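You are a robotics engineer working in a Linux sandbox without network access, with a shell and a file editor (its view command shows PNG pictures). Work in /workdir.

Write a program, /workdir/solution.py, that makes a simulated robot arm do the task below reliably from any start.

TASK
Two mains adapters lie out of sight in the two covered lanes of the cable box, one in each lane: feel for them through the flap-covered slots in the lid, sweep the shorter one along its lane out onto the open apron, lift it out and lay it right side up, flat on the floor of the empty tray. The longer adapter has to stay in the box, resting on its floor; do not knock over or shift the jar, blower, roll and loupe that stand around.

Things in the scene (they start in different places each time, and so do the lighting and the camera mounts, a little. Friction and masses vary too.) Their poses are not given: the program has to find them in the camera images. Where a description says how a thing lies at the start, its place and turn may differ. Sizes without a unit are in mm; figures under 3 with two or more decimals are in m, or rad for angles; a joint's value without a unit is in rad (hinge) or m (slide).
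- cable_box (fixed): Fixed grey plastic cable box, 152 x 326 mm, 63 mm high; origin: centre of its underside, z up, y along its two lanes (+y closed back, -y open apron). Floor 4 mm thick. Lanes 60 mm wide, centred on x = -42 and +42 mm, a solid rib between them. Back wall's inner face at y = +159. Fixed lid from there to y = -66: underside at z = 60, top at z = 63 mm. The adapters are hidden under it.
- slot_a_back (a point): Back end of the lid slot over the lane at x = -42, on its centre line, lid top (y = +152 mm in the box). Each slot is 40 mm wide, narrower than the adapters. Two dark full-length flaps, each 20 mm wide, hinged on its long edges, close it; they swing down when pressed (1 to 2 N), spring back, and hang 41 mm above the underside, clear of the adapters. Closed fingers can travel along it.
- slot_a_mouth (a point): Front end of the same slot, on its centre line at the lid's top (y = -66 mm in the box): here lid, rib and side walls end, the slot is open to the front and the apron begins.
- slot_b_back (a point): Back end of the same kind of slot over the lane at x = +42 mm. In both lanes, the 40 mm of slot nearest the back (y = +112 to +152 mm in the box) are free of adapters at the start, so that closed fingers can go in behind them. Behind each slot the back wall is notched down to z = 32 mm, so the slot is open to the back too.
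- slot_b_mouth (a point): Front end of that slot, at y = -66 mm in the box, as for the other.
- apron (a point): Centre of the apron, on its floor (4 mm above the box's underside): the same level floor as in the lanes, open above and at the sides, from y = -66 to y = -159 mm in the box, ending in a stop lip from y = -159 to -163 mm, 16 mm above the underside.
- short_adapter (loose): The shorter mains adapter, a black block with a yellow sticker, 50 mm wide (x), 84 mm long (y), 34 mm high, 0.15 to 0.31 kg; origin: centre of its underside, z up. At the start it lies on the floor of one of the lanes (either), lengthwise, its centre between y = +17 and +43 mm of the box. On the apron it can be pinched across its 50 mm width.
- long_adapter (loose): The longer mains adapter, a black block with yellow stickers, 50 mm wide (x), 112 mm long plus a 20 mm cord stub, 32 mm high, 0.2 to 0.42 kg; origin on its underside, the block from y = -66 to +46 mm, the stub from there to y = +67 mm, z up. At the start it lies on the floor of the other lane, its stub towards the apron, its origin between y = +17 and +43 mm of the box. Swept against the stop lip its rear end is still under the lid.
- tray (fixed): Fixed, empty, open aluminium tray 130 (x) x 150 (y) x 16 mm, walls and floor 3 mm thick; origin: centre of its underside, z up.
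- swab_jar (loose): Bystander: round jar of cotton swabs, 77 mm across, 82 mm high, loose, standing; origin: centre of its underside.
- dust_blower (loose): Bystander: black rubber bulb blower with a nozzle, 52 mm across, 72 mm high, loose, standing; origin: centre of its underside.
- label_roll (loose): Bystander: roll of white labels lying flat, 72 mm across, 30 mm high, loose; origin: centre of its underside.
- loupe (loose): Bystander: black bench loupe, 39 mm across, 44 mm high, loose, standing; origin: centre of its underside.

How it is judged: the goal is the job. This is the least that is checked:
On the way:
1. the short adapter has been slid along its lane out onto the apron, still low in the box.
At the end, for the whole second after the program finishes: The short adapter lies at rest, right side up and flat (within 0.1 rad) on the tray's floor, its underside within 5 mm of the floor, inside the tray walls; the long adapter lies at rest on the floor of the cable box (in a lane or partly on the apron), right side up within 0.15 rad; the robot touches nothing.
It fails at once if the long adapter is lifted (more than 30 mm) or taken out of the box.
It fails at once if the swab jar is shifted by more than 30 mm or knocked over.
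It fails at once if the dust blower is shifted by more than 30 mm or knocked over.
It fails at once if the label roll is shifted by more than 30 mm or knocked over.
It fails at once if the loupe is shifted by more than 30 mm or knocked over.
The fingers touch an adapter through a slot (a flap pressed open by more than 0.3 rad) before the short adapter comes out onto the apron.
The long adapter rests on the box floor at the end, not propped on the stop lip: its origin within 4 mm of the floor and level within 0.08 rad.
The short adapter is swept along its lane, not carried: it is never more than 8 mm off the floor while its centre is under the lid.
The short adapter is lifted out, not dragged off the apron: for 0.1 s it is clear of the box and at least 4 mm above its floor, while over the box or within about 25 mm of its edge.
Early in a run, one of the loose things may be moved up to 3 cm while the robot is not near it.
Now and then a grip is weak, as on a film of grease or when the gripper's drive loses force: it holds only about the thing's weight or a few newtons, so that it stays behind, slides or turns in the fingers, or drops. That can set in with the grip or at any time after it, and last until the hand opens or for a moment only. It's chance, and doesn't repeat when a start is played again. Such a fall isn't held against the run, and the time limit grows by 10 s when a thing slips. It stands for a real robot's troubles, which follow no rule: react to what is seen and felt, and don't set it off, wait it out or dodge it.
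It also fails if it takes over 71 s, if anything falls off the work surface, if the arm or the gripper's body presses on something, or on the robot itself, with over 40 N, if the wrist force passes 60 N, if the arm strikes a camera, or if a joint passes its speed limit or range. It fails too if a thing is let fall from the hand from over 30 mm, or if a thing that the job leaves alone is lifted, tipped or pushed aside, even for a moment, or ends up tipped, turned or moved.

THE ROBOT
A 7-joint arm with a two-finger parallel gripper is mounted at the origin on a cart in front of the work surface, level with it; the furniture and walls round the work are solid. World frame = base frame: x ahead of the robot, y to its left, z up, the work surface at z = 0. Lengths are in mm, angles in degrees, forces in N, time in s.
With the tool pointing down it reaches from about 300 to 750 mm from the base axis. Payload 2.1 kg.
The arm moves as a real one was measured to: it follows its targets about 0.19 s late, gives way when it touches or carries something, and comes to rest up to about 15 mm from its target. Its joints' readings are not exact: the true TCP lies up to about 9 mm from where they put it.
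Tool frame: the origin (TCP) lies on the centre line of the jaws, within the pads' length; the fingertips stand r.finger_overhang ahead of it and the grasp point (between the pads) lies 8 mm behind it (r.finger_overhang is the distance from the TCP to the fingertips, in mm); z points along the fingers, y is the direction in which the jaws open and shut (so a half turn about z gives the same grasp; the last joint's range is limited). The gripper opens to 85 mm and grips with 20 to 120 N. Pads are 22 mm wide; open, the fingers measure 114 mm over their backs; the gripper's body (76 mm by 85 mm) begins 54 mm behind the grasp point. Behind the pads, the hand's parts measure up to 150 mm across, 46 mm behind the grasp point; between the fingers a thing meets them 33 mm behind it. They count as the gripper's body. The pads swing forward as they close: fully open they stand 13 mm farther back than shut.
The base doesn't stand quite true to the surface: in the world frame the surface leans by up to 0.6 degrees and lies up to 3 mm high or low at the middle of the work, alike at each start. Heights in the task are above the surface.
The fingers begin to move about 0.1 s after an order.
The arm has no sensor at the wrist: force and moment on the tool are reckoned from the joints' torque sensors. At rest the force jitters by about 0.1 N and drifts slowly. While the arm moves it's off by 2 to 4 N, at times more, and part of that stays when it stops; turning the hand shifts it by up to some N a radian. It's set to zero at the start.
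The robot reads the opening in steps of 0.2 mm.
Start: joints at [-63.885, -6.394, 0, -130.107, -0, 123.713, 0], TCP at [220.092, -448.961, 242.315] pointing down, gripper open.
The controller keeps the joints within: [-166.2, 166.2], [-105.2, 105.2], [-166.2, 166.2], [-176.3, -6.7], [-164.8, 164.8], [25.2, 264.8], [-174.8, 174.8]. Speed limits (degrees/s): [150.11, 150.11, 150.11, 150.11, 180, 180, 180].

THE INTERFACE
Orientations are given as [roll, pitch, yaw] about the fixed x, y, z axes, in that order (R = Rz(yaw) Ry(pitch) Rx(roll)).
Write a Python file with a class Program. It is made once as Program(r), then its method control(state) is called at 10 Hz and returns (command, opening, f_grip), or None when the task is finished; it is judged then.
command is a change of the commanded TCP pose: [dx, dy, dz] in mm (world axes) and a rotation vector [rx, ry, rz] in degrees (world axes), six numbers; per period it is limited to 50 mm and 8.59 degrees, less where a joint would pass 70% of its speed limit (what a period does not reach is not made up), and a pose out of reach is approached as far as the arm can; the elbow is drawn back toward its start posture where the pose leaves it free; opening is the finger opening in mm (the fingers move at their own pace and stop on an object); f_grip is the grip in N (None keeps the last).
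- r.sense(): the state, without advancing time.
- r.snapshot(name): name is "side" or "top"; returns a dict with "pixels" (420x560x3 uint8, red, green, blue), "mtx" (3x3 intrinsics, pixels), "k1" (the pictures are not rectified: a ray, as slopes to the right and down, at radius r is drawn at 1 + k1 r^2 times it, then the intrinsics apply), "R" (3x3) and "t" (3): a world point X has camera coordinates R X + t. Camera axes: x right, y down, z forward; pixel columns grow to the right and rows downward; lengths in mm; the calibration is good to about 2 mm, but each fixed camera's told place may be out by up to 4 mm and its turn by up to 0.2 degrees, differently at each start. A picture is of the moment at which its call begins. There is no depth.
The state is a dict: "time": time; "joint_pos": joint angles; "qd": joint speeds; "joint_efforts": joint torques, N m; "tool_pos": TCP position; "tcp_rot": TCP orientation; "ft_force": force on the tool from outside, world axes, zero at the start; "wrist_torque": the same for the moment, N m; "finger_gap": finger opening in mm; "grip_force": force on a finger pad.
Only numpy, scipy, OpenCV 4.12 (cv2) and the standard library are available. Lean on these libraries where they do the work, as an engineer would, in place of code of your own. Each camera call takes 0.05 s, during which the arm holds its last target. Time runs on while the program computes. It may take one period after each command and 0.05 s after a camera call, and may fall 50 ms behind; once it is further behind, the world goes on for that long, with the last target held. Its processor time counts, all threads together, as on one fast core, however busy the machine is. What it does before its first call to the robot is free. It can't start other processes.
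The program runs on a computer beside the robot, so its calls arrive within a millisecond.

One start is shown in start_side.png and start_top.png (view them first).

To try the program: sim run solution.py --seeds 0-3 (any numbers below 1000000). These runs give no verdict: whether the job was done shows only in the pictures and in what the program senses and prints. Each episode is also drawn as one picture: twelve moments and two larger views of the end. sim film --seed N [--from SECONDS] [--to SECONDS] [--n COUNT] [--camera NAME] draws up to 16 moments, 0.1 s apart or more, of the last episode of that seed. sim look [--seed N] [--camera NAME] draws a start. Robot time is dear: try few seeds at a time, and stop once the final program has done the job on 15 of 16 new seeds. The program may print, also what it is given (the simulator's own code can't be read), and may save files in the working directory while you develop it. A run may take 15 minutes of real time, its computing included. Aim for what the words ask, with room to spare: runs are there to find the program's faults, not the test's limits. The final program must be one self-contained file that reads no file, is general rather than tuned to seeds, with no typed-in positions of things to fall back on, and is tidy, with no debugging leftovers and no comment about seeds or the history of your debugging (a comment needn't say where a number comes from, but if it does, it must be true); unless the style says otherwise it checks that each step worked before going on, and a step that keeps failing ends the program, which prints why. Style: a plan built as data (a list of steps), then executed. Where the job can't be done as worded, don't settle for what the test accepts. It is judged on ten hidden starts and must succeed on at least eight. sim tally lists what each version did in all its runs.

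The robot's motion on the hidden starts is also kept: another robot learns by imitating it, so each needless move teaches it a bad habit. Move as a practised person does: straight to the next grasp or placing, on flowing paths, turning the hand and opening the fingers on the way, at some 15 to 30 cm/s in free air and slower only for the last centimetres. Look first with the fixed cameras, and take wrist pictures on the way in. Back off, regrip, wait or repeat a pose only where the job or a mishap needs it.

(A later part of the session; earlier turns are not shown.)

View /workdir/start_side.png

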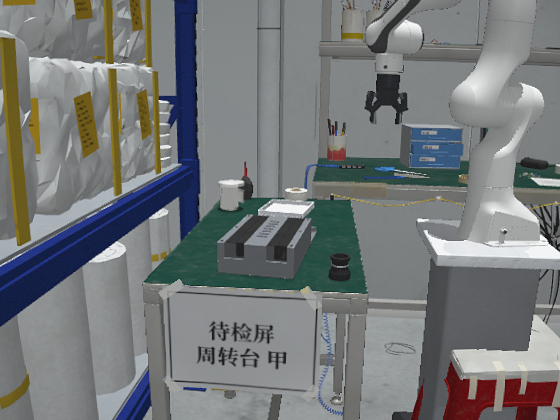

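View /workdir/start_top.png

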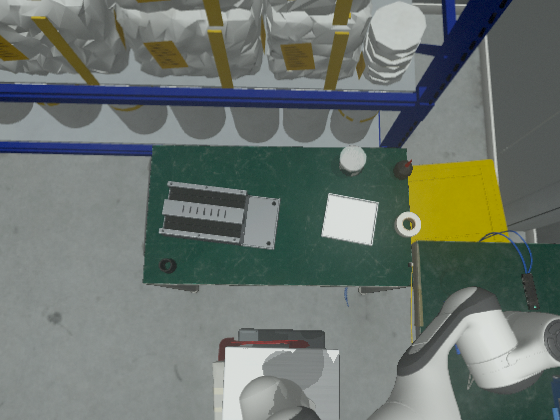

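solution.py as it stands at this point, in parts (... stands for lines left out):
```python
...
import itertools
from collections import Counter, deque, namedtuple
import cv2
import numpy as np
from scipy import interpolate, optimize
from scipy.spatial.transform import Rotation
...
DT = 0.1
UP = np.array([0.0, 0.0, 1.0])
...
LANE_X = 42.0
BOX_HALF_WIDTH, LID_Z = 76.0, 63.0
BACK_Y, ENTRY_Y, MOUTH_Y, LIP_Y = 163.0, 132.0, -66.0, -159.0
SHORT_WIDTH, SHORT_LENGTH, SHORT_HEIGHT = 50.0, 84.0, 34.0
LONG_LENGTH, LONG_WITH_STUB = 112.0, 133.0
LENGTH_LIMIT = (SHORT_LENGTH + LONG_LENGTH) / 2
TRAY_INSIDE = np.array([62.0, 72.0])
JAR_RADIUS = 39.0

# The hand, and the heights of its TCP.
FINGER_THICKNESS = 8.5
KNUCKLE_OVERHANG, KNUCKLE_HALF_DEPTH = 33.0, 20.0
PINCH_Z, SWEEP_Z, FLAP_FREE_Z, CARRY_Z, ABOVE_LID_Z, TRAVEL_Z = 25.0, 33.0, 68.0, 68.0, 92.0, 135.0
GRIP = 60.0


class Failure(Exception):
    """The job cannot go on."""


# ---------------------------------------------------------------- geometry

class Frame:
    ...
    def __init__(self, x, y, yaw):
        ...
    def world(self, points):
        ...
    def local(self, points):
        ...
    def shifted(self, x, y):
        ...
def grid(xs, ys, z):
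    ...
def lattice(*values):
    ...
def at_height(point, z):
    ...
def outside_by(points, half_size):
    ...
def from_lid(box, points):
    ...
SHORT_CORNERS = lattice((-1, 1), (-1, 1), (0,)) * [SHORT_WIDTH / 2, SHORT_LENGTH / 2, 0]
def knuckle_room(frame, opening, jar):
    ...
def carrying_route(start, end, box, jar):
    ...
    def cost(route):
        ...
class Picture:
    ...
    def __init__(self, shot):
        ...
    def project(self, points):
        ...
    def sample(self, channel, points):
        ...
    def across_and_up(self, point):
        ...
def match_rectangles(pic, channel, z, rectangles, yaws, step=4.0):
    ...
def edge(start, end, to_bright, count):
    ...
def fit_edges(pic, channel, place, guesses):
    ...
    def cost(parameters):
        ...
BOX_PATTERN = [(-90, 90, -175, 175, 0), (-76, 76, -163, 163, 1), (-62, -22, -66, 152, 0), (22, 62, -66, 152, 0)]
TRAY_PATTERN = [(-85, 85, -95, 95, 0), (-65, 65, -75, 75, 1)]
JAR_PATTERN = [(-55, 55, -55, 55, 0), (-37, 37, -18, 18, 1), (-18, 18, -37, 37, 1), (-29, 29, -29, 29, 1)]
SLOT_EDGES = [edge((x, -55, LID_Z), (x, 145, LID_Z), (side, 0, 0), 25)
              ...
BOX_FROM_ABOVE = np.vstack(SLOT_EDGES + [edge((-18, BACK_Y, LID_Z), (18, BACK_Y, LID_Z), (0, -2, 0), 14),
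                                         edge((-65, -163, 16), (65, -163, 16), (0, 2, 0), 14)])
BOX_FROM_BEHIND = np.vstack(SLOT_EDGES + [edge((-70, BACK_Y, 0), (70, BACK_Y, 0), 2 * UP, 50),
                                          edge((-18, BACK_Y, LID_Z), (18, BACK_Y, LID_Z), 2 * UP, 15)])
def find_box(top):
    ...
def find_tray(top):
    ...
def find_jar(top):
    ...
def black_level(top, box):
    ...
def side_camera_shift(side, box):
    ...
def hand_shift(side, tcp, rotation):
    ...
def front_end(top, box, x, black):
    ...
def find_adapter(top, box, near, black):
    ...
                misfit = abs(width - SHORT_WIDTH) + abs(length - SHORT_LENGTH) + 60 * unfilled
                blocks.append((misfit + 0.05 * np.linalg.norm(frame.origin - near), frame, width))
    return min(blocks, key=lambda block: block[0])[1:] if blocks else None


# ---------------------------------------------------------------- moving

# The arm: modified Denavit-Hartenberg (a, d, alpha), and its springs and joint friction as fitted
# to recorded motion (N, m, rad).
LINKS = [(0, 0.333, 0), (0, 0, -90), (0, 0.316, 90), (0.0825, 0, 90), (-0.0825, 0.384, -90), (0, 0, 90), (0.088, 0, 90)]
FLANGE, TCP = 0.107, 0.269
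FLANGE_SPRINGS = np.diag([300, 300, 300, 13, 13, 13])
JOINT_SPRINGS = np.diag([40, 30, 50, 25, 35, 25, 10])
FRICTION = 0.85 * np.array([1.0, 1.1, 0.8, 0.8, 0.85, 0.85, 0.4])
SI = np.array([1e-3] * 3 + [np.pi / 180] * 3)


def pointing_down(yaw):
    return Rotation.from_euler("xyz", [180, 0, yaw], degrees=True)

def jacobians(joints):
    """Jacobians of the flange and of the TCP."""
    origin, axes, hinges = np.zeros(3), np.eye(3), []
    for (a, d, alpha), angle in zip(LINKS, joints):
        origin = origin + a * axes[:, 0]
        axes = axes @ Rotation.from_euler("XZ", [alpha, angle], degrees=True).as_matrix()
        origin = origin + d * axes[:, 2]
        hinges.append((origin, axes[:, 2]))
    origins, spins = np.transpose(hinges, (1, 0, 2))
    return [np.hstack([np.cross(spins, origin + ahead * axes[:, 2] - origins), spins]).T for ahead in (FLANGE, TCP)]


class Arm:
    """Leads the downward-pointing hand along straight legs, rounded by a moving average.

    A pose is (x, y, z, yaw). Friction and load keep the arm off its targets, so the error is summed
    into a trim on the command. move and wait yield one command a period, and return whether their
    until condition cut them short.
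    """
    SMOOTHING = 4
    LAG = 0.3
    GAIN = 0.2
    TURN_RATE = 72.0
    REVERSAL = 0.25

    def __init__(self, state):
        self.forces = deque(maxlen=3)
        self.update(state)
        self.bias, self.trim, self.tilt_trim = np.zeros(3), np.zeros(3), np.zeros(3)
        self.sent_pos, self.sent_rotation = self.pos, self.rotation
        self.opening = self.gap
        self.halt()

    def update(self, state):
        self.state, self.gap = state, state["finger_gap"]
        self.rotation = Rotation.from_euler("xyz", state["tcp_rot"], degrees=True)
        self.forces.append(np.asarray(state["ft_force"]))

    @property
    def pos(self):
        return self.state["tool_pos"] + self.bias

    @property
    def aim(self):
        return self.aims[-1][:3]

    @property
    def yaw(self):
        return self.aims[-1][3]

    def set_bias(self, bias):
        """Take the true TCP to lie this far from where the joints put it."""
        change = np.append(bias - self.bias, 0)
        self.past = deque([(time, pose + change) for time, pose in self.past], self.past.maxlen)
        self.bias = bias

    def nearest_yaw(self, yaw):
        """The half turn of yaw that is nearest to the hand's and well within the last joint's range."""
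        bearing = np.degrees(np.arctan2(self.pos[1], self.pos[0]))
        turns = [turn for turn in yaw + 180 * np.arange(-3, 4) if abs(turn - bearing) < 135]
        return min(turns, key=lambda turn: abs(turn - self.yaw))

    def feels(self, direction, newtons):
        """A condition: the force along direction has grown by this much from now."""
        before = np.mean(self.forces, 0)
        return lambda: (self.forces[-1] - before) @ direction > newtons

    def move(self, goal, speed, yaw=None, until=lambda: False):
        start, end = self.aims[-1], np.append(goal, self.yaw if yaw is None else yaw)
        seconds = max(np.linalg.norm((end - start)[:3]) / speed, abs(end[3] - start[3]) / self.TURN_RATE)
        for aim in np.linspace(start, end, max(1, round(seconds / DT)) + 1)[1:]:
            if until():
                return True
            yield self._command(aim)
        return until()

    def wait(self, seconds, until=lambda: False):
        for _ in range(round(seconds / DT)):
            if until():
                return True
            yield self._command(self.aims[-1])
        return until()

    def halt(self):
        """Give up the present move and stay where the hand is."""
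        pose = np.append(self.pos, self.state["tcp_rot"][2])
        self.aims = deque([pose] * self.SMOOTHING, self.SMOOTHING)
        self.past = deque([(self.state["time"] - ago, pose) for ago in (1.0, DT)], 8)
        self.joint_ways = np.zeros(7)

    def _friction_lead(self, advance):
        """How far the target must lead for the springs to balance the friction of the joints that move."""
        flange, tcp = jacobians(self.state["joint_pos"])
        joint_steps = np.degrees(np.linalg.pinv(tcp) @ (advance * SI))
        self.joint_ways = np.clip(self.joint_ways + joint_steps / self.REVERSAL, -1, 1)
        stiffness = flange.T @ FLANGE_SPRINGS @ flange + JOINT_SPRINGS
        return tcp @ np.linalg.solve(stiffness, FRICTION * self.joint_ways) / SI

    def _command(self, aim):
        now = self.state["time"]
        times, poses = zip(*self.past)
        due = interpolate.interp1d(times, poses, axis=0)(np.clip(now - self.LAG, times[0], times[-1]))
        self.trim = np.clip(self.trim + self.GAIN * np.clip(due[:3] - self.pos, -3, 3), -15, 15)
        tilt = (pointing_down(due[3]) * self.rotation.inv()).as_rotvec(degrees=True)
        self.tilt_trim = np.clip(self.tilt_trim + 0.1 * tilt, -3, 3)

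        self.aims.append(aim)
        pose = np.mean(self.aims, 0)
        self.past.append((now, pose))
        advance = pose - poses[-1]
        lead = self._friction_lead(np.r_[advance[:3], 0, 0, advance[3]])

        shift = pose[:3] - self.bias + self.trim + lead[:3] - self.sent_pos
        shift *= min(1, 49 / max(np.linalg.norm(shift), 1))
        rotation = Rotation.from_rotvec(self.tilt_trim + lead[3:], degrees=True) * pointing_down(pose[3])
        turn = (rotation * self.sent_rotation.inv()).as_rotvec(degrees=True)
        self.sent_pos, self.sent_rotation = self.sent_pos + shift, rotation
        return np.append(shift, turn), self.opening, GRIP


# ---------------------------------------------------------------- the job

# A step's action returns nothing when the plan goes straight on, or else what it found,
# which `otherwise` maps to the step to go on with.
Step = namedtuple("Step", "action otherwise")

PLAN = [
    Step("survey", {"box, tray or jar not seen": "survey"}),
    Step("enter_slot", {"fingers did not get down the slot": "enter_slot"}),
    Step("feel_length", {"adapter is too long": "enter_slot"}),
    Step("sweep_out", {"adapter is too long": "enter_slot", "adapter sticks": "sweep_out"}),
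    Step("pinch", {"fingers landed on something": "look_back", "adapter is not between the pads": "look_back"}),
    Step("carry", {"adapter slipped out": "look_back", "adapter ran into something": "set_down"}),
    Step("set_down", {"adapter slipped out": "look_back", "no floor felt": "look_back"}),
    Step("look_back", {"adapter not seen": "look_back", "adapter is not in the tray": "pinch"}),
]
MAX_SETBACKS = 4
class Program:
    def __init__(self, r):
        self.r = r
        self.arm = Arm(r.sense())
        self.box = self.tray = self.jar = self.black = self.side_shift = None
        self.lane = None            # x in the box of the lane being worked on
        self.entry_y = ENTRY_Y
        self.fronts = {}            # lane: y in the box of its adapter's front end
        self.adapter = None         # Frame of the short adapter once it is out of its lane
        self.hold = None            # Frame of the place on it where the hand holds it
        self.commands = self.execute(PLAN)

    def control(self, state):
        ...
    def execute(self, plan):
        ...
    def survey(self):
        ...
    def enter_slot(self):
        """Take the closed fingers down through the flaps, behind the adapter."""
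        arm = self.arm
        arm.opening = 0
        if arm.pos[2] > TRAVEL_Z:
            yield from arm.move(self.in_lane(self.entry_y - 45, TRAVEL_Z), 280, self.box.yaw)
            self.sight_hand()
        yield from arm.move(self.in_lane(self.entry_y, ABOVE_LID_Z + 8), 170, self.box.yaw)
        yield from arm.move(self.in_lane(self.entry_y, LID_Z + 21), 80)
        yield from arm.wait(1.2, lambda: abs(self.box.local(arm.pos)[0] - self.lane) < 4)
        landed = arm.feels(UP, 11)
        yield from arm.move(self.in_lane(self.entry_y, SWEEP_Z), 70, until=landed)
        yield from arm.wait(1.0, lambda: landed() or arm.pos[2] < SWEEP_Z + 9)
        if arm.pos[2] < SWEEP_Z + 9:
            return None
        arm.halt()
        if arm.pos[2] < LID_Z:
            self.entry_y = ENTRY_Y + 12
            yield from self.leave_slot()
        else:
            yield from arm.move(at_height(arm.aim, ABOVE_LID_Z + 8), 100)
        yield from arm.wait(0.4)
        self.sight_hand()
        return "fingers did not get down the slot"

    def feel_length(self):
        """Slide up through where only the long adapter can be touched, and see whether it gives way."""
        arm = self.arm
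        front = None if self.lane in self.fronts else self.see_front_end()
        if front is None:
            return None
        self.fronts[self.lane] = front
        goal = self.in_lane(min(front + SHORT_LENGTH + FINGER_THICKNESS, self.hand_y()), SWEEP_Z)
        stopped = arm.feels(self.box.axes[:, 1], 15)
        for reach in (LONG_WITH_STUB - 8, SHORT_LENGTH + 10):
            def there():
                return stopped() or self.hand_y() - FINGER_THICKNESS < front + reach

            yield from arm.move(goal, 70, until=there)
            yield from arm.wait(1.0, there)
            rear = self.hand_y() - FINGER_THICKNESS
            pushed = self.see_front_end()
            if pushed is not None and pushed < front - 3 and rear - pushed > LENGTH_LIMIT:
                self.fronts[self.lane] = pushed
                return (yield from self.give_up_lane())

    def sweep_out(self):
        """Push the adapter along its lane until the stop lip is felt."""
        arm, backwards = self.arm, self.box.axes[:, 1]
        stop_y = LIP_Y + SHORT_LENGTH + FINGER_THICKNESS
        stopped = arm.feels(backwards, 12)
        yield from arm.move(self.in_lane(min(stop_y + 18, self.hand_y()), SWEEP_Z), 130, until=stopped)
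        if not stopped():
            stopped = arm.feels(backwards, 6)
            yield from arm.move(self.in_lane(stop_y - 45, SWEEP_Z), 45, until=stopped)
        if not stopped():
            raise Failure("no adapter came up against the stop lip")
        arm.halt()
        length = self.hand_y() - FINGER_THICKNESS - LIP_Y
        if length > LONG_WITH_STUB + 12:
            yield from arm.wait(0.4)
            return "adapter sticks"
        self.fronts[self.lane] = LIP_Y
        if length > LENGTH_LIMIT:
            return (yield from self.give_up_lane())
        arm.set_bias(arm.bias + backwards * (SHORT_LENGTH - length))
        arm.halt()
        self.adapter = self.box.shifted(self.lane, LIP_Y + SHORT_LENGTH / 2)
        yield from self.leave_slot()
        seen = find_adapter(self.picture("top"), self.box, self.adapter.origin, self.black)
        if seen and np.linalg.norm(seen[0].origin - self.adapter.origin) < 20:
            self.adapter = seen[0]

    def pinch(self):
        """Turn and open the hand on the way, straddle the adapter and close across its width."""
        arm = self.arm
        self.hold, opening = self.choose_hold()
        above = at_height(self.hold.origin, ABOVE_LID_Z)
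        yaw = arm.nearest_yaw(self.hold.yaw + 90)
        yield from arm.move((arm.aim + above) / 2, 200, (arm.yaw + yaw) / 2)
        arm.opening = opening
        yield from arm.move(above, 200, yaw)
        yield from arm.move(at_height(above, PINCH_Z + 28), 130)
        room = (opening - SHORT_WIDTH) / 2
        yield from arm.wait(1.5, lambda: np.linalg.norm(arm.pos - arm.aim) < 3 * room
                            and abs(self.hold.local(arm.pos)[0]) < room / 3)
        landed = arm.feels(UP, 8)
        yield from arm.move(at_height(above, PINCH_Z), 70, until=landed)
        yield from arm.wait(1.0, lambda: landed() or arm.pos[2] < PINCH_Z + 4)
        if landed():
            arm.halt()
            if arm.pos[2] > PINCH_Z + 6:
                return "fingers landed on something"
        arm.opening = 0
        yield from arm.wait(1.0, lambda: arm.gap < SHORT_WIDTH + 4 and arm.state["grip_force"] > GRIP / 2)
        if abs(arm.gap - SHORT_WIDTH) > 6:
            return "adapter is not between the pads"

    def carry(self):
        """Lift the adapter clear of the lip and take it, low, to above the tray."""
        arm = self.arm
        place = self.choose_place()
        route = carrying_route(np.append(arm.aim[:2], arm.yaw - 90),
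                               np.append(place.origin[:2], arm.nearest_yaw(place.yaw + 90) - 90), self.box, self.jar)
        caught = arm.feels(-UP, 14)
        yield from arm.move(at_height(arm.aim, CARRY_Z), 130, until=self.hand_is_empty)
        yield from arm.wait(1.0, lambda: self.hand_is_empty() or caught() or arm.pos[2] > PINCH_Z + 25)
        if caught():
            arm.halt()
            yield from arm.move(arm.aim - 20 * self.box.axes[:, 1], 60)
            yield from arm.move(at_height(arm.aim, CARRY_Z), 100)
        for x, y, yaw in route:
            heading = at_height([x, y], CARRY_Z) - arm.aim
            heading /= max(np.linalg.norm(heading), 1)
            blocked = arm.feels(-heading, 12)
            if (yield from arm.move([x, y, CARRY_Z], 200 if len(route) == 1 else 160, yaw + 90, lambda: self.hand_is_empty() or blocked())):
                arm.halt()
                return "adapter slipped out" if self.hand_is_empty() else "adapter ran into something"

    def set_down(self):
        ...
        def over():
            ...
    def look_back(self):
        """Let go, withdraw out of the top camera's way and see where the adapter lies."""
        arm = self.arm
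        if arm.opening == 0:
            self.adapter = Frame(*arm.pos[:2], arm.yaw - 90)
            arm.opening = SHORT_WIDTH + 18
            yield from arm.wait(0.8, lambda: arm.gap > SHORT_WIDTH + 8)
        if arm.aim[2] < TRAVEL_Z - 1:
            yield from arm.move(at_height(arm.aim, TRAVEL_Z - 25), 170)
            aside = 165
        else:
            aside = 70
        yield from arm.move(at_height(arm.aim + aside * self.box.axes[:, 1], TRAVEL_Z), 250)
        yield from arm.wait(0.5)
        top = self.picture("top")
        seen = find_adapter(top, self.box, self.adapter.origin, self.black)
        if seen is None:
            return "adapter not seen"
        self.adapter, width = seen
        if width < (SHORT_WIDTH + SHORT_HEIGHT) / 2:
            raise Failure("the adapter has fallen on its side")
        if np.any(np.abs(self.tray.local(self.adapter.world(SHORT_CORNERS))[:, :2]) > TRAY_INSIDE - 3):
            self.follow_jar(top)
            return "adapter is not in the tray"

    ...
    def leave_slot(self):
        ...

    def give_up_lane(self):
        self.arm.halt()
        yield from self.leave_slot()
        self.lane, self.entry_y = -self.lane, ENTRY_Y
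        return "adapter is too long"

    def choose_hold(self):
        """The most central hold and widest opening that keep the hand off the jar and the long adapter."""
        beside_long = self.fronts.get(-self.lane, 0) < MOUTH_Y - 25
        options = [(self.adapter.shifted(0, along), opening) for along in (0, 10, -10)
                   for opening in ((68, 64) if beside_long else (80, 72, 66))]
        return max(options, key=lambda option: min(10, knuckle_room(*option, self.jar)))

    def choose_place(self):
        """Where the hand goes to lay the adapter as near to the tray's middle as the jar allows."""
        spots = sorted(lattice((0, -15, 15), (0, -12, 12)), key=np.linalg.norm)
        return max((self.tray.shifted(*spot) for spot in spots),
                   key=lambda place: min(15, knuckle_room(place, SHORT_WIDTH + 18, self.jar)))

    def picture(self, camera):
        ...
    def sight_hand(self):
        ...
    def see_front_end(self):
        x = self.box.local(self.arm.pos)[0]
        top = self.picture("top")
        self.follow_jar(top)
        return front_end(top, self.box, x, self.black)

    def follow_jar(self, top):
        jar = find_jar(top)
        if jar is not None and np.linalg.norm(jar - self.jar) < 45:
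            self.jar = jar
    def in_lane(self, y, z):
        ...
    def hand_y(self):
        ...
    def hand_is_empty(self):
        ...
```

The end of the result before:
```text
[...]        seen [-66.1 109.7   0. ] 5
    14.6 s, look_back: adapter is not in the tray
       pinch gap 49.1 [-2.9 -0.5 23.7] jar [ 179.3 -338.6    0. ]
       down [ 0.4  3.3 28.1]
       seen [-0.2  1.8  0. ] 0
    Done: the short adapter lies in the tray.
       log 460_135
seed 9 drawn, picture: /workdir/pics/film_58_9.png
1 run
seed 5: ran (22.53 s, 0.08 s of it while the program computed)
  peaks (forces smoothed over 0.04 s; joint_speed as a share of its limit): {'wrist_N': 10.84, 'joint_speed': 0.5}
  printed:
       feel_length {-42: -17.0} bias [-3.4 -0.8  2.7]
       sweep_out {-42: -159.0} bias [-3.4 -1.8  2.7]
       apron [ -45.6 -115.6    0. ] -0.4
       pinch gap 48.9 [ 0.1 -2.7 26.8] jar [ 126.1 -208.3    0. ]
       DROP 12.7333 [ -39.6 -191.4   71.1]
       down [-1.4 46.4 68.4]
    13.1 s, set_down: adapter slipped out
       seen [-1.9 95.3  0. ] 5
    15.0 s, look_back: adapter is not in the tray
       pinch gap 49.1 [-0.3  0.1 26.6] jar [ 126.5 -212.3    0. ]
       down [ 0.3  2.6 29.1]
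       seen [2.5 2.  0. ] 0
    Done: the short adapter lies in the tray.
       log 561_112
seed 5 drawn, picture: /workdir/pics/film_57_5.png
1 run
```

```bash
cd /workdir; python3 - <<'E'
s=open('solution.py').read()
def rep(a,b):
    global s
    assert s.count(a)==1,a
    s=s.replace(a,b)
rep('''    Step("pinch", {"fingers landed on something": "look_back", "adapter is not between the pads": "look_back"}),
''','''    Step("straddle", {"fingers landed on something": "look_back"}),
    Step("pinch", {"adapter is not between the pads": "look_back", "grip is weak": "pinch"}),
''')
rep('"adapter is not in the tray": "pinch"','"adapter is not in the tray": "straddle"')
rep('''    def pinch(self):
        """Turn and open the hand on the way, straddle the adapter and close across its width."""
        arm = self.arm
        self.hold, opening = self.choose_hold()
        above = at_height(self.hold.origin, ABOVE_LID_Z)
        yaw = arm.nearest_yaw(self.hold.yaw + 90)
''','''    def straddle(self):
        """Turn and open the hand on the way, and bring the fingers down on either side of the adapter."""
        arm = self.arm
        hold, opening = self.choose_hold()
        above = at_height(hold.origin, ABOVE_LID_Z)
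        yaw = arm.nearest_yaw(hold.yaw + 90)
''')
rep("abs(self.hold.local(","abs(hold.local(")
rep("        self.hold = None            # Frame of the place on it where the hand holds it\n","")
rep('''        arm.opening = 0
        yield from arm.wait(1.0, lambda: arm.gap < SHORT_WIDTH + 4 and arm.state["grip_force"] > GRIP / 2)
        if abs(arm.gap - SHORT_WIDTH) > 6:
            return "adapter is not between the pads"
''','''
    def pinch(self):
        """Close across the adapter's width."""
        arm = self.arm
        arm.opening = 0
        firm = yield from arm.wait(0.8, lambda: arm.gap < SHORT_WIDTH + 4 and arm.state["grip_force"] > GRIP / 2)
        if abs(arm.gap - SHORT_WIDTH) > 6:
            return "adapter is not between the pads"
        if not firm:
            yield from self.let_go()
            return "grip is weak"
''')
rep('''            arm.opening = SHORT_WIDTH + 18
            yield from arm.wait(0.8, lambda: arm.gap > SHORT_WIDTH + 8)
''','''            yield from self.let_go()
''')
rep('''    def choose_hold(self):''','''    def let_go(self):
        self.arm.opening = RELEASE_OPENING
        if not (yield from self.arm.wait(2.0, lambda: self.arm.gap > SHORT_WIDTH + 8)):
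            raise Failure("the hand does not open")

    def choose_hold(self):''')
rep("knuckle_room(place, SHORT_WIDTH + 18, self.jar)","knuckle_room(place, RELEASE_OPENING, self.jar)")
a=s.index("# The hand, and the heights"); b=s.index("class Failure")
s=s[:a]+'''# The hand.
FINGER_THICKNESS = 8.5
KNUCKLE_OVERHANG, KNUCKLE_HALF_DEPTH = 33.0, 20.0
RELEASE_OPENING = 66.0
GRIP = 60.0

# Heights of the TCP.
PINCH_Z = 25.0          # fingertips just above lip and tray walls
SWEEP_Z = 33.0          # fingertips well behind the adapter, finger links above the flaps
FLAP_FREE_Z = 68.0      # the flaps can no longer wedge the fingers
CARRY_Z = 68.0          # the held adapter clears lip, tray walls and long adapter
ABOVE_LID_Z = 92.0
TRAVEL_Z = 135.0


'''+s[b:]
rep('''        front = None if self.lane in self.fronts else self.see_front_end()
        if front is None:
            return None
''','''        front = None if self.fronts else self.see_front_end()
        if front is None:       # the other lane has told, or the stop lip will
            return None
''')
rep('''        seen = find_adapter(self.picture("top"), self.box, self.adapter.origin, self.black)
        if seen and''','''        seen = self.see_adapter()
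        if seen and''')
rep('''        top = self.picture("top")
        seen = find_adapter(top, self.box, self.adapter.origin, self.black)
''','''        seen = self.see_adapter()
''')
rep("            self.follow_jar(top)\n            return","            return")
rep('''        top = self.picture("top")
        self.follow_jar(top)
        return front_end(top, self.box, x, self.black)

    def follow_jar(self, top):
        jar = find_jar(top)
        if jar is not None and np.linalg.norm(jar - self.jar) < 45:
            self.jar = jar
''','''        return front_end(self.picture("top"), self.box, x, self.black)

    def see_adapter(self):
        """Look for the short adapter, and note where the jar stands now."""
        top = self.picture("top")
        jar = find_jar(top)
        if jar is not None and np.linalg.norm(jar - self.jar) < 45:
            self.jar = jar
        return find_adapter(top, self.box, self.adapter.origin, self.black)
''')
rep('''# The arm: modified Denavit-Hartenberg (a, d, alpha), and its springs and joint friction as fitted
# to recorded motion (N, m, rad).
LINKS = [(0, 0.333, 0), (0, 0, -90), (0, 0.316, 90), (0.0825, 0, 90), (-0.0825, 0.384, -90), (0, 0, 90), (0.088, 0, 90)]
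''','''# The arm's links (modified Denavit-Hartenberg a and d in m, alpha in degrees), and a rough model
# of its controller's springs and its joints' friction (SI units).
LINKS = [(0, 0.333, 0), (0, 0, -90), (0, 0.316, 90), (0.0825, 0, 90),
         (-0.0825, 0.384, -90), (0, 0, 90), (0.088, 0, 90)]
''')
rep("0.85 * np.array([1.0, 1.1, 0.8, 0.8, 0.85, 0.85, 0.4])","np.array([0.85, 0.94, 0.68, 0.68, 0.72, 0.72, 0.34])")
rep('''    A pose is (x, y, z, yaw). Friction and load keep the arm off its targets, so the error is summed
    into a trim on the command. move and wait yield one command a period, and return whether their
    until condition cut them short.
    """
    SMOOTHING = 4
    LAG = 0.3
    GAIN = 0.2
    TURN_RATE = 72.0
    REVERSAL = 0.25
''','''    A pose is (x, y, z, yaw). Friction and load keep the arm off its targets: the command leads by
    what friction takes, and the remaining error is summed into a trim. move and wait yield one
    command a period, and return whether their until condition was met.
    """
    SMOOTHING = 4       # periods in the moving average
    LAG = 0.3           # s from a command to the arm's being there
    GAIN = 0.2          # share of the error that goes into the trim each period
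    TURN_RATE = 72.0    # degrees/s
    REVERSAL = 0.25     # degrees of a joint's travel over which its friction builds up
''')
rep("        arm.set_bias(arm.bias + backwards * (SHORT_LENGTH - length))\n","        arm.set_bias(arm.bias + backwards * (SHORT_LENGTH - length))     # the touch places the hand along the lane\n")
rep('''        if caught():
''','''        if caught():            # its rear end is under the lid
''')
rep('''        if arm.pos[2] < LID_Z:
''','''        if arm.pos[2] < LID_Z:  # on an adapter, not on the lid
''')
open('solution.py','w').write(s)
m=open('dev/mk.sh').read().replace("s.hold.local(s.arm.pos)","s.adapter.local(s.arm.pos)")
open('dev/mk.sh','w').write(m)
E
awk 'length>120' solution.py; sed -n '/^class Program/,$p' solution.py; bash dev/mk.sh
# forced misjudgement: first lane wrongly taken for the long one / long one wrongly taken for short
cp dev/logged.py dev/inj_e.py; cat >> dev/inj_e.py <<'P'
def _f(self):
    if not self.fronts:
        self.fronts[self.lane]=0; yield from self.arm.move(self.in_lane(100,SWEEP_Z),70); yield from self.arm.wait(.3)
        return (yield from self.give_up_lane())
_P.feel_length=_f
P
cp dev/logged.py dev/inj_f.py; echo 'front_end=lambda *a:None' >> dev/inj_f.py
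(sim run dev/inj_e.py --seeds 7-7 > dev/oa.txt & sim run dev/inj_f.py --seeds 3-3 > dev/ob.txt & sim run dev/logged.py --seeds 0-1 > dev/oc.txt & wait); cat dev/o[a-c].txt; sim tally | tail -9
```

View /workdir/pics/film_57_5.png

```text
            if (yield from arm.move([x, y, CARRY_Z], 200 if len(route) == 1 else 160, yaw + 90, lambda: self.hand_is_empty() or blocked())):
class Program:
    def __init__(self, r):
        self.r = r
        self.arm = Arm(r.sense())
        self.box = self.tray = self.jar = self.black = self.side_shift = None
        self.lane = None            # x in the box of the lane being worked on
        self.entry_y = ENTRY_Y
        self.fronts = {}            # lane: y in the box of its adapter's front end
        self.adapter = None         # Frame of the short adapter once it is out of its lane
        self.commands = self.execute(PLAN)

    def control(self, state):
        self.arm.update(state)
        try:
            return next(self.commands, None)
        except Failure as failure:
            print(f"Stopped: {failure}.")
            return None

    def execute(self, plan):
        actions = [step.action for step in plan]
        setbacks = Counter()
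        index = 0
        while index < len(plan):
            step = plan[index]
            finding = yield from getattr(self, step.action)()
            if finding is None:
                index += 1
                continue
            print(f"{self.arm.state['time']:.1f} s, {step.action}: {finding}")
            setbacks[step.action] += 1
            if setbacks[step.action] >= MAX_SETBACKS:
                raise Failure(f"{step.action} keeps failing, {finding}")
            index = actions.index(step.otherwise[finding])
        print("Done: the short adapter lies in the tray.")

    # ------------------------------------------------------------ steps

    def survey(self):
        """Find the box, the tray and the jar before moving."""
        top, side = self.picture("top"), self.picture("side")
        self.box, self.tray, self.jar = find_box(top), find_tray(top), find_jar(top)
        self.side_shift = side_camera_shift(side, self.box) if self.box else None
        if self.side_shift is None or self.tray is None or self.jar is None:
            yield from self.arm.wait(0.3)
            return "box, tray or jar not seen"
        self.black = black_level(top, self.box)
        self.lane = np.copysign(LANE_X, self.box.local(self.arm.pos)[0])

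    def enter_slot(self):
        """Take the closed fingers down through the flaps, behind the adapter."""
        arm = self.arm
        arm.opening = 0
        if arm.pos[2] > TRAVEL_Z:
            yield from arm.move(self.in_lane(self.entry_y - 45, TRAVEL_Z), 280, self.box.yaw)
            self.sight_hand()
        yield from arm.move(self.in_lane(self.entry_y, ABOVE_LID_Z + 8), 170, self.box.yaw)
        yield from arm.move(self.in_lane(self.entry_y, LID_Z + 21), 80)
        yield from arm.wait(1.2, lambda: abs(self.box.local(arm.pos)[0] - self.lane) < 4)
        landed = arm.feels(UP, 11)
        yield from arm.move(self.in_lane(self.entry_y, SWEEP_Z), 70, until=landed)
        yield from arm.wait(1.0, lambda: landed() or arm.pos[2] < SWEEP_Z + 9)
        if arm.pos[2] < SWEEP_Z + 9:
            return None
        arm.halt()
        if arm.pos[2] < LID_Z:  # on an adapter, not on the lid
            self.entry_y = ENTRY_Y + 12
            yield from self.leave_slot()
        else:
            yield from arm.move(at_height(arm.aim, ABOVE_LID_Z + 8), 100)
        yield from arm.wait(0.4)
        self.sight_hand()
        return "fingers did not get down the slot"

    def feel_length(self):
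        """Slide up through where only the long adapter can be touched, and see whether it gives way."""
        arm = self.arm
        front = None if self.fronts else self.see_front_end()
        if front is None:       # the other lane has told, or the stop lip will
            return None
        self.fronts[self.lane] = front
        goal = self.in_lane(min(front + SHORT_LENGTH + FINGER_THICKNESS, self.hand_y()), SWEEP_Z)
        stopped = arm.feels(self.box.axes[:, 1], 15)
        for reach in (LONG_WITH_STUB - 8, SHORT_LENGTH + 10):
            def there():
                return stopped() or self.hand_y() - FINGER_THICKNESS < front + reach

            yield from arm.move(goal, 70, until=there)
            yield from arm.wait(1.0, there)
            rear = self.hand_y() - FINGER_THICKNESS
            pushed = self.see_front_end()
            if pushed is not None and pushed < front - 3 and rear - pushed > LENGTH_LIMIT:
                self.fronts[self.lane] = pushed
                return (yield from self.give_up_lane())

    def sweep_out(self):
        """Push the adapter along its lane until the stop lip is felt."""
        arm, backwards = self.arm, self.box.axes[:, 1]
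        stop_y = LIP_Y + SHORT_LENGTH + FINGER_THICKNESS
        stopped = arm.feels(backwards, 12)
        yield from arm.move(self.in_lane(min(stop_y + 18, self.hand_y()), SWEEP_Z), 130, until=stopped)
        if not stopped():
            stopped = arm.feels(backwards, 6)
            yield from arm.move(self.in_lane(stop_y - 45, SWEEP_Z), 45, until=stopped)
        if not stopped():
            raise Failure("no adapter came up against the stop lip")
        arm.halt()
        length = self.hand_y() - FINGER_THICKNESS - LIP_Y
        if length > LONG_WITH_STUB + 12:
            yield from arm.wait(0.4)
            return "adapter sticks"
        self.fronts[self.lane] = LIP_Y
        if length > LENGTH_LIMIT:
            return (yield from self.give_up_lane())
        arm.set_bias(arm.bias + backwards * (SHORT_LENGTH - length))     # the touch places the hand along the lane
        arm.halt()
        self.adapter = self.box.shifted(self.lane, LIP_Y + SHORT_LENGTH / 2)
        yield from self.leave_slot()
        seen = self.see_adapter()
        if seen and np.linalg.norm(seen[0].origin - self.adapter.origin) < 20:
            self.adapter = seen[0]

    def straddle(self):
        """Turn and open the hand on the way, and bring the fingers down on either side of the adapter."""
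        arm = self.arm
        hold, opening = self.choose_hold()
        above = at_height(hold.origin, ABOVE_LID_Z)
        yaw = arm.nearest_yaw(hold.yaw + 90)
        yield from arm.move((arm.aim + above) / 2, 200, (arm.yaw + yaw) / 2)
        arm.opening = opening
        yield from arm.move(above, 200, yaw)
        yield from arm.move(at_height(above, PINCH_Z + 28), 130)
        room = (opening - SHORT_WIDTH) / 2
        yield from arm.wait(1.5, lambda: np.linalg.norm(arm.pos - arm.aim) < 3 * room
                            and abs(hold.local(arm.pos)[0]) < room / 3)
        landed = arm.feels(UP, 8)
        yield from arm.move(at_height(above, PINCH_Z), 70, until=landed)
        yield from arm.wait(1.0, lambda: landed() or arm.pos[2] < PINCH_Z + 4)
        if landed():
            arm.halt()
            if arm.pos[2] > PINCH_Z + 6:
                return "fingers landed on something"

    def pinch(self):
        """Close across the adapter's width."""
        arm = self.arm
        arm.opening = 0
        firm = yield from arm.wait(0.8, lambda: arm.gap < SHORT_WIDTH + 4 and arm.state["grip_force"] > GRIP / 2)
        if abs(arm.gap - SHORT_WIDTH) > 6:
            return "adapter is not between the pads"
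        if not firm:
            yield from self.let_go()
            return "grip is weak"

    def carry(self):
        """Lift the adapter clear of the lip and take it, low, to above the tray."""
        arm = self.arm
        place = self.choose_place()
        route = carrying_route(np.append(arm.aim[:2], arm.yaw - 90),
                               np.append(place.origin[:2], arm.nearest_yaw(place.yaw + 90) - 90), self.box, self.jar)
        caught = arm.feels(-UP, 14)
        yield from arm.move(at_height(arm.aim, CARRY_Z), 130, until=self.hand_is_empty)
        yield from arm.wait(1.0, lambda: self.hand_is_empty() or caught() or arm.pos[2] > PINCH_Z + 25)
        if caught():            # its rear end is under the lid
            arm.halt()
            yield from arm.move(arm.aim - 20 * self.box.axes[:, 1], 60)
            yield from arm.move(at_height(arm.aim, CARRY_Z), 100)
        for x, y, yaw in route:
            heading = at_height([x, y], CARRY_Z) - arm.aim
            heading /= max(np.linalg.norm(heading), 1)
            blocked = arm.feels(-heading, 12)
            if (yield from arm.move([x, y, CARRY_Z], 200 if len(route) == 1 else 160, yaw + 90, lambda: self.hand_is_empty() or blocked())):
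                arm.halt()
                return "adapter slipped out" if self.hand_is_empty() else "adapter ran into something"

    def set_down(self):
        """Lower the adapter until the floor is felt."""
        arm = self.arm
        yield from arm.wait(0.8, lambda: self.hand_is_empty() or np.linalg.norm((arm.pos - arm.aim)[:2]) < 30)
        landed = arm.feels(UP, 6)

        def over():
            return self.hand_is_empty() or (landed() and arm.pos[2] < CARRY_Z - 2)

        yield from arm.move(at_height(arm.aim, PINCH_Z + 14), 90, until=over)
        felt = yield from arm.move(at_height(arm.aim, PINCH_Z - 35), 35, until=over)
        arm.halt()
        if self.hand_is_empty():
            return "adapter slipped out"
        if not felt:
            return "no floor felt"

    def look_back(self):
        """Let go, withdraw out of the top camera's way and see where the adapter lies."""
        arm = self.arm
        if arm.opening == 0:
            self.adapter = Frame(*arm.pos[:2], arm.yaw - 90)
            yield from self.let_go()
        if arm.aim[2] < TRAVEL_Z - 1:
            yield from arm.move(at_height(arm.aim, TRAVEL_Z - 25), 170)
            aside = 165
        else:
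            aside = 70
        yield from arm.move(at_height(arm.aim + aside * self.box.axes[:, 1], TRAVEL_Z), 250)
        yield from arm.wait(0.5)
        seen = self.see_adapter()
        if seen is None:
            return "adapter not seen"
        self.adapter, width = seen
        if width < (SHORT_WIDTH + SHORT_HEIGHT) / 2:
            raise Failure("the adapter has fallen on its side")
        if np.any(np.abs(self.tray.local(self.adapter.world(SHORT_CORNERS))[:, :2]) > TRAY_INSIDE - 3):
            return "adapter is not in the tray"

    # ------------------------------------------------------------ parts of steps

    def leave_slot(self):
        """Back out on a ramp: the flaps wedge fingers that are pulled straight up."""
        arm = self.arm
        for _ in range(MAX_SETBACKS):
            y, z = self.hand_y(), arm.pos[2]
            ramp_end = y + 10 + 2.2 * max(FLAP_FREE_Z - z, 15)
            wedged = arm.feels(-UP - self.box.axes[:, 1], 30)
            yield from arm.move(self.in_lane(y + 10, z), 100)
            yield from arm.move(self.in_lane(ramp_end, FLAP_FREE_Z), 150, until=wedged)
            yield from arm.move(self.in_lane(ramp_end + 24, ABOVE_LID_Z), 150, until=wedged)
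            yield from arm.wait(1.0, lambda: wedged() or arm.pos[2] > FLAP_FREE_Z)
            if arm.pos[2] > FLAP_FREE_Z and not wedged():
                return
            arm.halt()
            yield from arm.move(arm.aim + 10 * self.box.axes[:, 1] - 4 * UP, 60)
            yield from arm.wait(0.3)
        raise Failure("the fingers are wedged in the flaps")

    def give_up_lane(self):
        self.arm.halt()
        yield from self.leave_slot()
        self.lane, self.entry_y = -self.lane, ENTRY_Y
        return "adapter is too long"

    def let_go(self):
        self.arm.opening = RELEASE_OPENING
        if not (yield from self.arm.wait(2.0, lambda: self.arm.gap > SHORT_WIDTH + 8)):
            raise Failure("the hand does not open")

    def choose_hold(self):
        """The most central hold and widest opening that keep the hand off the jar and the long adapter."""
        beside_long = self.fronts.get(-self.lane, 0) < MOUTH_Y - 25
        options = [(self.adapter.shifted(0, along), opening) for along in (0, 10, -10)
                   for opening in ((68, 64) if beside_long else (80, 72, 66))]
        return max(options, key=lambda option: min(10, knuckle_room(*option, self.jar)))

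    def choose_place(self):
        """Where the hand goes to lay the adapter as near to the tray's middle as the jar allows."""
        spots = sorted(lattice((0, -15, 15), (0, -12, 12)), key=np.linalg.norm)
        return max((self.tray.shifted(*spot) for spot in spots),
                   key=lambda place: min(15, knuckle_room(place, RELEASE_OPENING, self.jar)))

    def picture(self, camera):
        picture = Picture(self.r.snapshot(camera))
        self.arm.update(self.r.sense())
        return picture

    def sight_hand(self):
        """Correct the hand's place against the box, both as the side camera sees them."""
        tcp, rotation = self.arm.state["tool_pos"], self.arm.rotation
        shift = hand_shift(self.picture("side"), tcp, rotation)
        if shift is not None:
            self.arm.set_bias(shift - self.side_shift)

    def see_front_end(self):
        x = self.box.local(self.arm.pos)[0]
        return front_end(self.picture("top"), self.box, x, self.black)

    def see_adapter(self):
        """Look for the short adapter, and note where the jar stands now."""
        top = self.picture("top")
        jar = find_jar(top)
        if jar is not None and np.linalg.norm(jar - self.jar) < 45:
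            self.jar = jar
        return find_adapter(top, self.box, self.adapter.origin, self.black)

    def in_lane(self, y, z):
        return self.box.world([self.lane, y, z])

    def hand_y(self):
        return self.box.local(self.arm.pos)[1]

    def hand_is_empty(self):
        return self.arm.gap < SHORT_WIDTH - 8
seed 7: ran (27.08 s, 0.08 s of it while the program computed)
  peaks (forces smoothed over 0.04 s; joint_speed as a share of its limit): {'wrist_N': 12.41, 'joint_speed': 0.33}
  printed:
       feel_length {-42: 0.0} bias [0.2 0.1 4.8]
    6.1 s, feel_length: adapter is too long
       feel_length {-42: 0.0} bias [0.2 0.1 4.8]
       sweep_out {-42: 0.0, 42: -159.0} bias [0.2 0.1 4.8]
    11.0 s, sweep_out: adapter is too long
    13.5 s, enter_slot: fingers did not get down the slot
       feel_length {-42: 0.0, 42: -159.0} bias [-0.5 -0.2  5.2]
       sweep_out {-42: -159.0, 42: -159.0} bias [-0.5  1.1  5.2]
       apron [ -50.4 -117.2    0. ] 0.3
       pinch gap 48.9 [-2.8 -1.1 26.7] jar [  82.3 -233.1    0. ]
       down [-0.9  7.4 30.8]
       seen [3.4 5.4 0. ] -1
    Done: the short adapter lies in the tray.
       log 610_59
seed 7 drawn, picture: /workdir/pics/film_61_7.png
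1 run
seed 3: ran (21.47 s, 0.07 s of it while the program computed)
  peaks (forces smoothed over 0.04 s; joint_speed as a share of its limit): {'wrist_N': 12.14, 'joint_speed': 0.32}
  printed:
       feel_length {} bias [-2.9 -0.1  4.3]
       sweep_out {-42: -159.0} bias [-2.9 -0.1  4.3]
    7.0 s, sweep_out: adapter is too long
       feel_length {-42: -159.0} bias [-2.9 -0.1  4.3]
       sweep_out {-42: -159.0, 42: -159.0} bias [-2.9 -2.6  4.3]
       apron [  42.4 -117.1    0. ] 1.4
       pinch gap 48.9 [-2.4 -1.4 26.4] jar [ 142.  -249.8    0. ]
       down [-3.9  4.7 25.6]
       seen [0.6 1.7 0. ] -2
    Done: the short adapter lies in the tray.
       log 527_123
seed 3 drawn, picture: /workdir/pics/film_62_3.png
1 run
seed 0: ran (21.22 s, 0.07 s of it while the program computed)
  peaks (forces smoothed over 0.04 s; joint_speed as a share of its limit): {'wrist_N': 12.0, 'joint_speed': 0.46}
  printed:
       feel_length {-42: -47.0} bias [0.7 0.4 5.1]
    6.6 s, feel_length: adapter is too long
       feel_length {-42: -47.0} bias [0.7 0.4 5.1]
       sweep_out {-42: -47.0, 42: -159.0} bias [0.7 0.4 5.1]
       apron [  37.5 -116.8    0. ] -3.1
       pinch gap 49.5 [ 0.9 -2.1 27.4] jar [ 117.2 -419.2    0. ]
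       down [-2.9  0.5 27.4]
       seen [ 0.4 -3.4  0. ] 3
    Done: the short adapter lies in the tray.
       log 556_200
seed 1: ran (21.27 s, 0.07 s of it while the program computed)
  peaks (forces smoothed over 0.04 s; joint_speed as a share of its limit): {'wrist_N': 11.82, 'joint_speed': 0.46}
  printed:
       feel_length {-42: -48.0} bias [-3.7  0.6  0.4]
    6.7 s, feel_length: adapter is too long
       feel_length {-42: -48.0} bias [-3.7  0.6  0.4]
       sweep_out {-42: -48.0, 42: -159.0} bias [-3.7  5.3  0.4]
       apron [  40.1 -114.8    0. ] -3.7
       pinch gap 49.1 [-2.  -2.8 26.4] jar [ 112.7 -294.3    0. ]
       down [ 0.8  4.3 26.4]
       seen [2.7 1.2 0. ] 3
    Done: the short adapter lies in the tray.
       log 496_73
seed 0 drawn, picture: /workdir/pics/film_64_0.png
seed 1 drawn, picture: /workdir/pics/film_64_1.png
2 run
version 7, dev/logged.py: 8 runs, on seeds 6-9,16,20,27,30; peak wrist force 14 N, highest fall 0 mm, largest shift of a thing to be left alone 0 mm
version 8, dev/inj_b.py: 1 runs, on seeds 7; peak wrist force 17 N, highest fall 10 mm, largest shift of a thing to be left alone 0 mm
version 9, dev/inj_d.py: 1 runs, on seeds 5; peak wrist force 11 N, highest fall 19 mm, largest shift of a thing to be left alone 0 mm
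version 10, dev/inj_a.py: 1 runs, on seeds 6; peak wrist force 12 N, highest fall 0 mm, largest shift of a thing to be left alone 0 mm
version 11, dev/inj_c.py: 1 runs, on seeds 9; peak wrist force 13 N, highest fall 20 mm, largest shift of a thing to be left alone 0 mm
version 12, dev/inj_f.py: 1 runs, on seeds 3; peak wrist force 12 N, highest fall 0 mm, largest shift of a thing to be left alone 0 mm
version 13, dev/logged.py: 2 runs, on seeds 0-1; peak wrist force 12 N, highest fall 0 mm, largest shift of a thing to be left alone 0 mm
version 14, dev/inj_e.py: 1 runs, on seeds 7; peak wrist force 12 N, highest fall 0 mm, largest shift of a thing to be left alone 0 mm
The program as it stands hasn't run.
```

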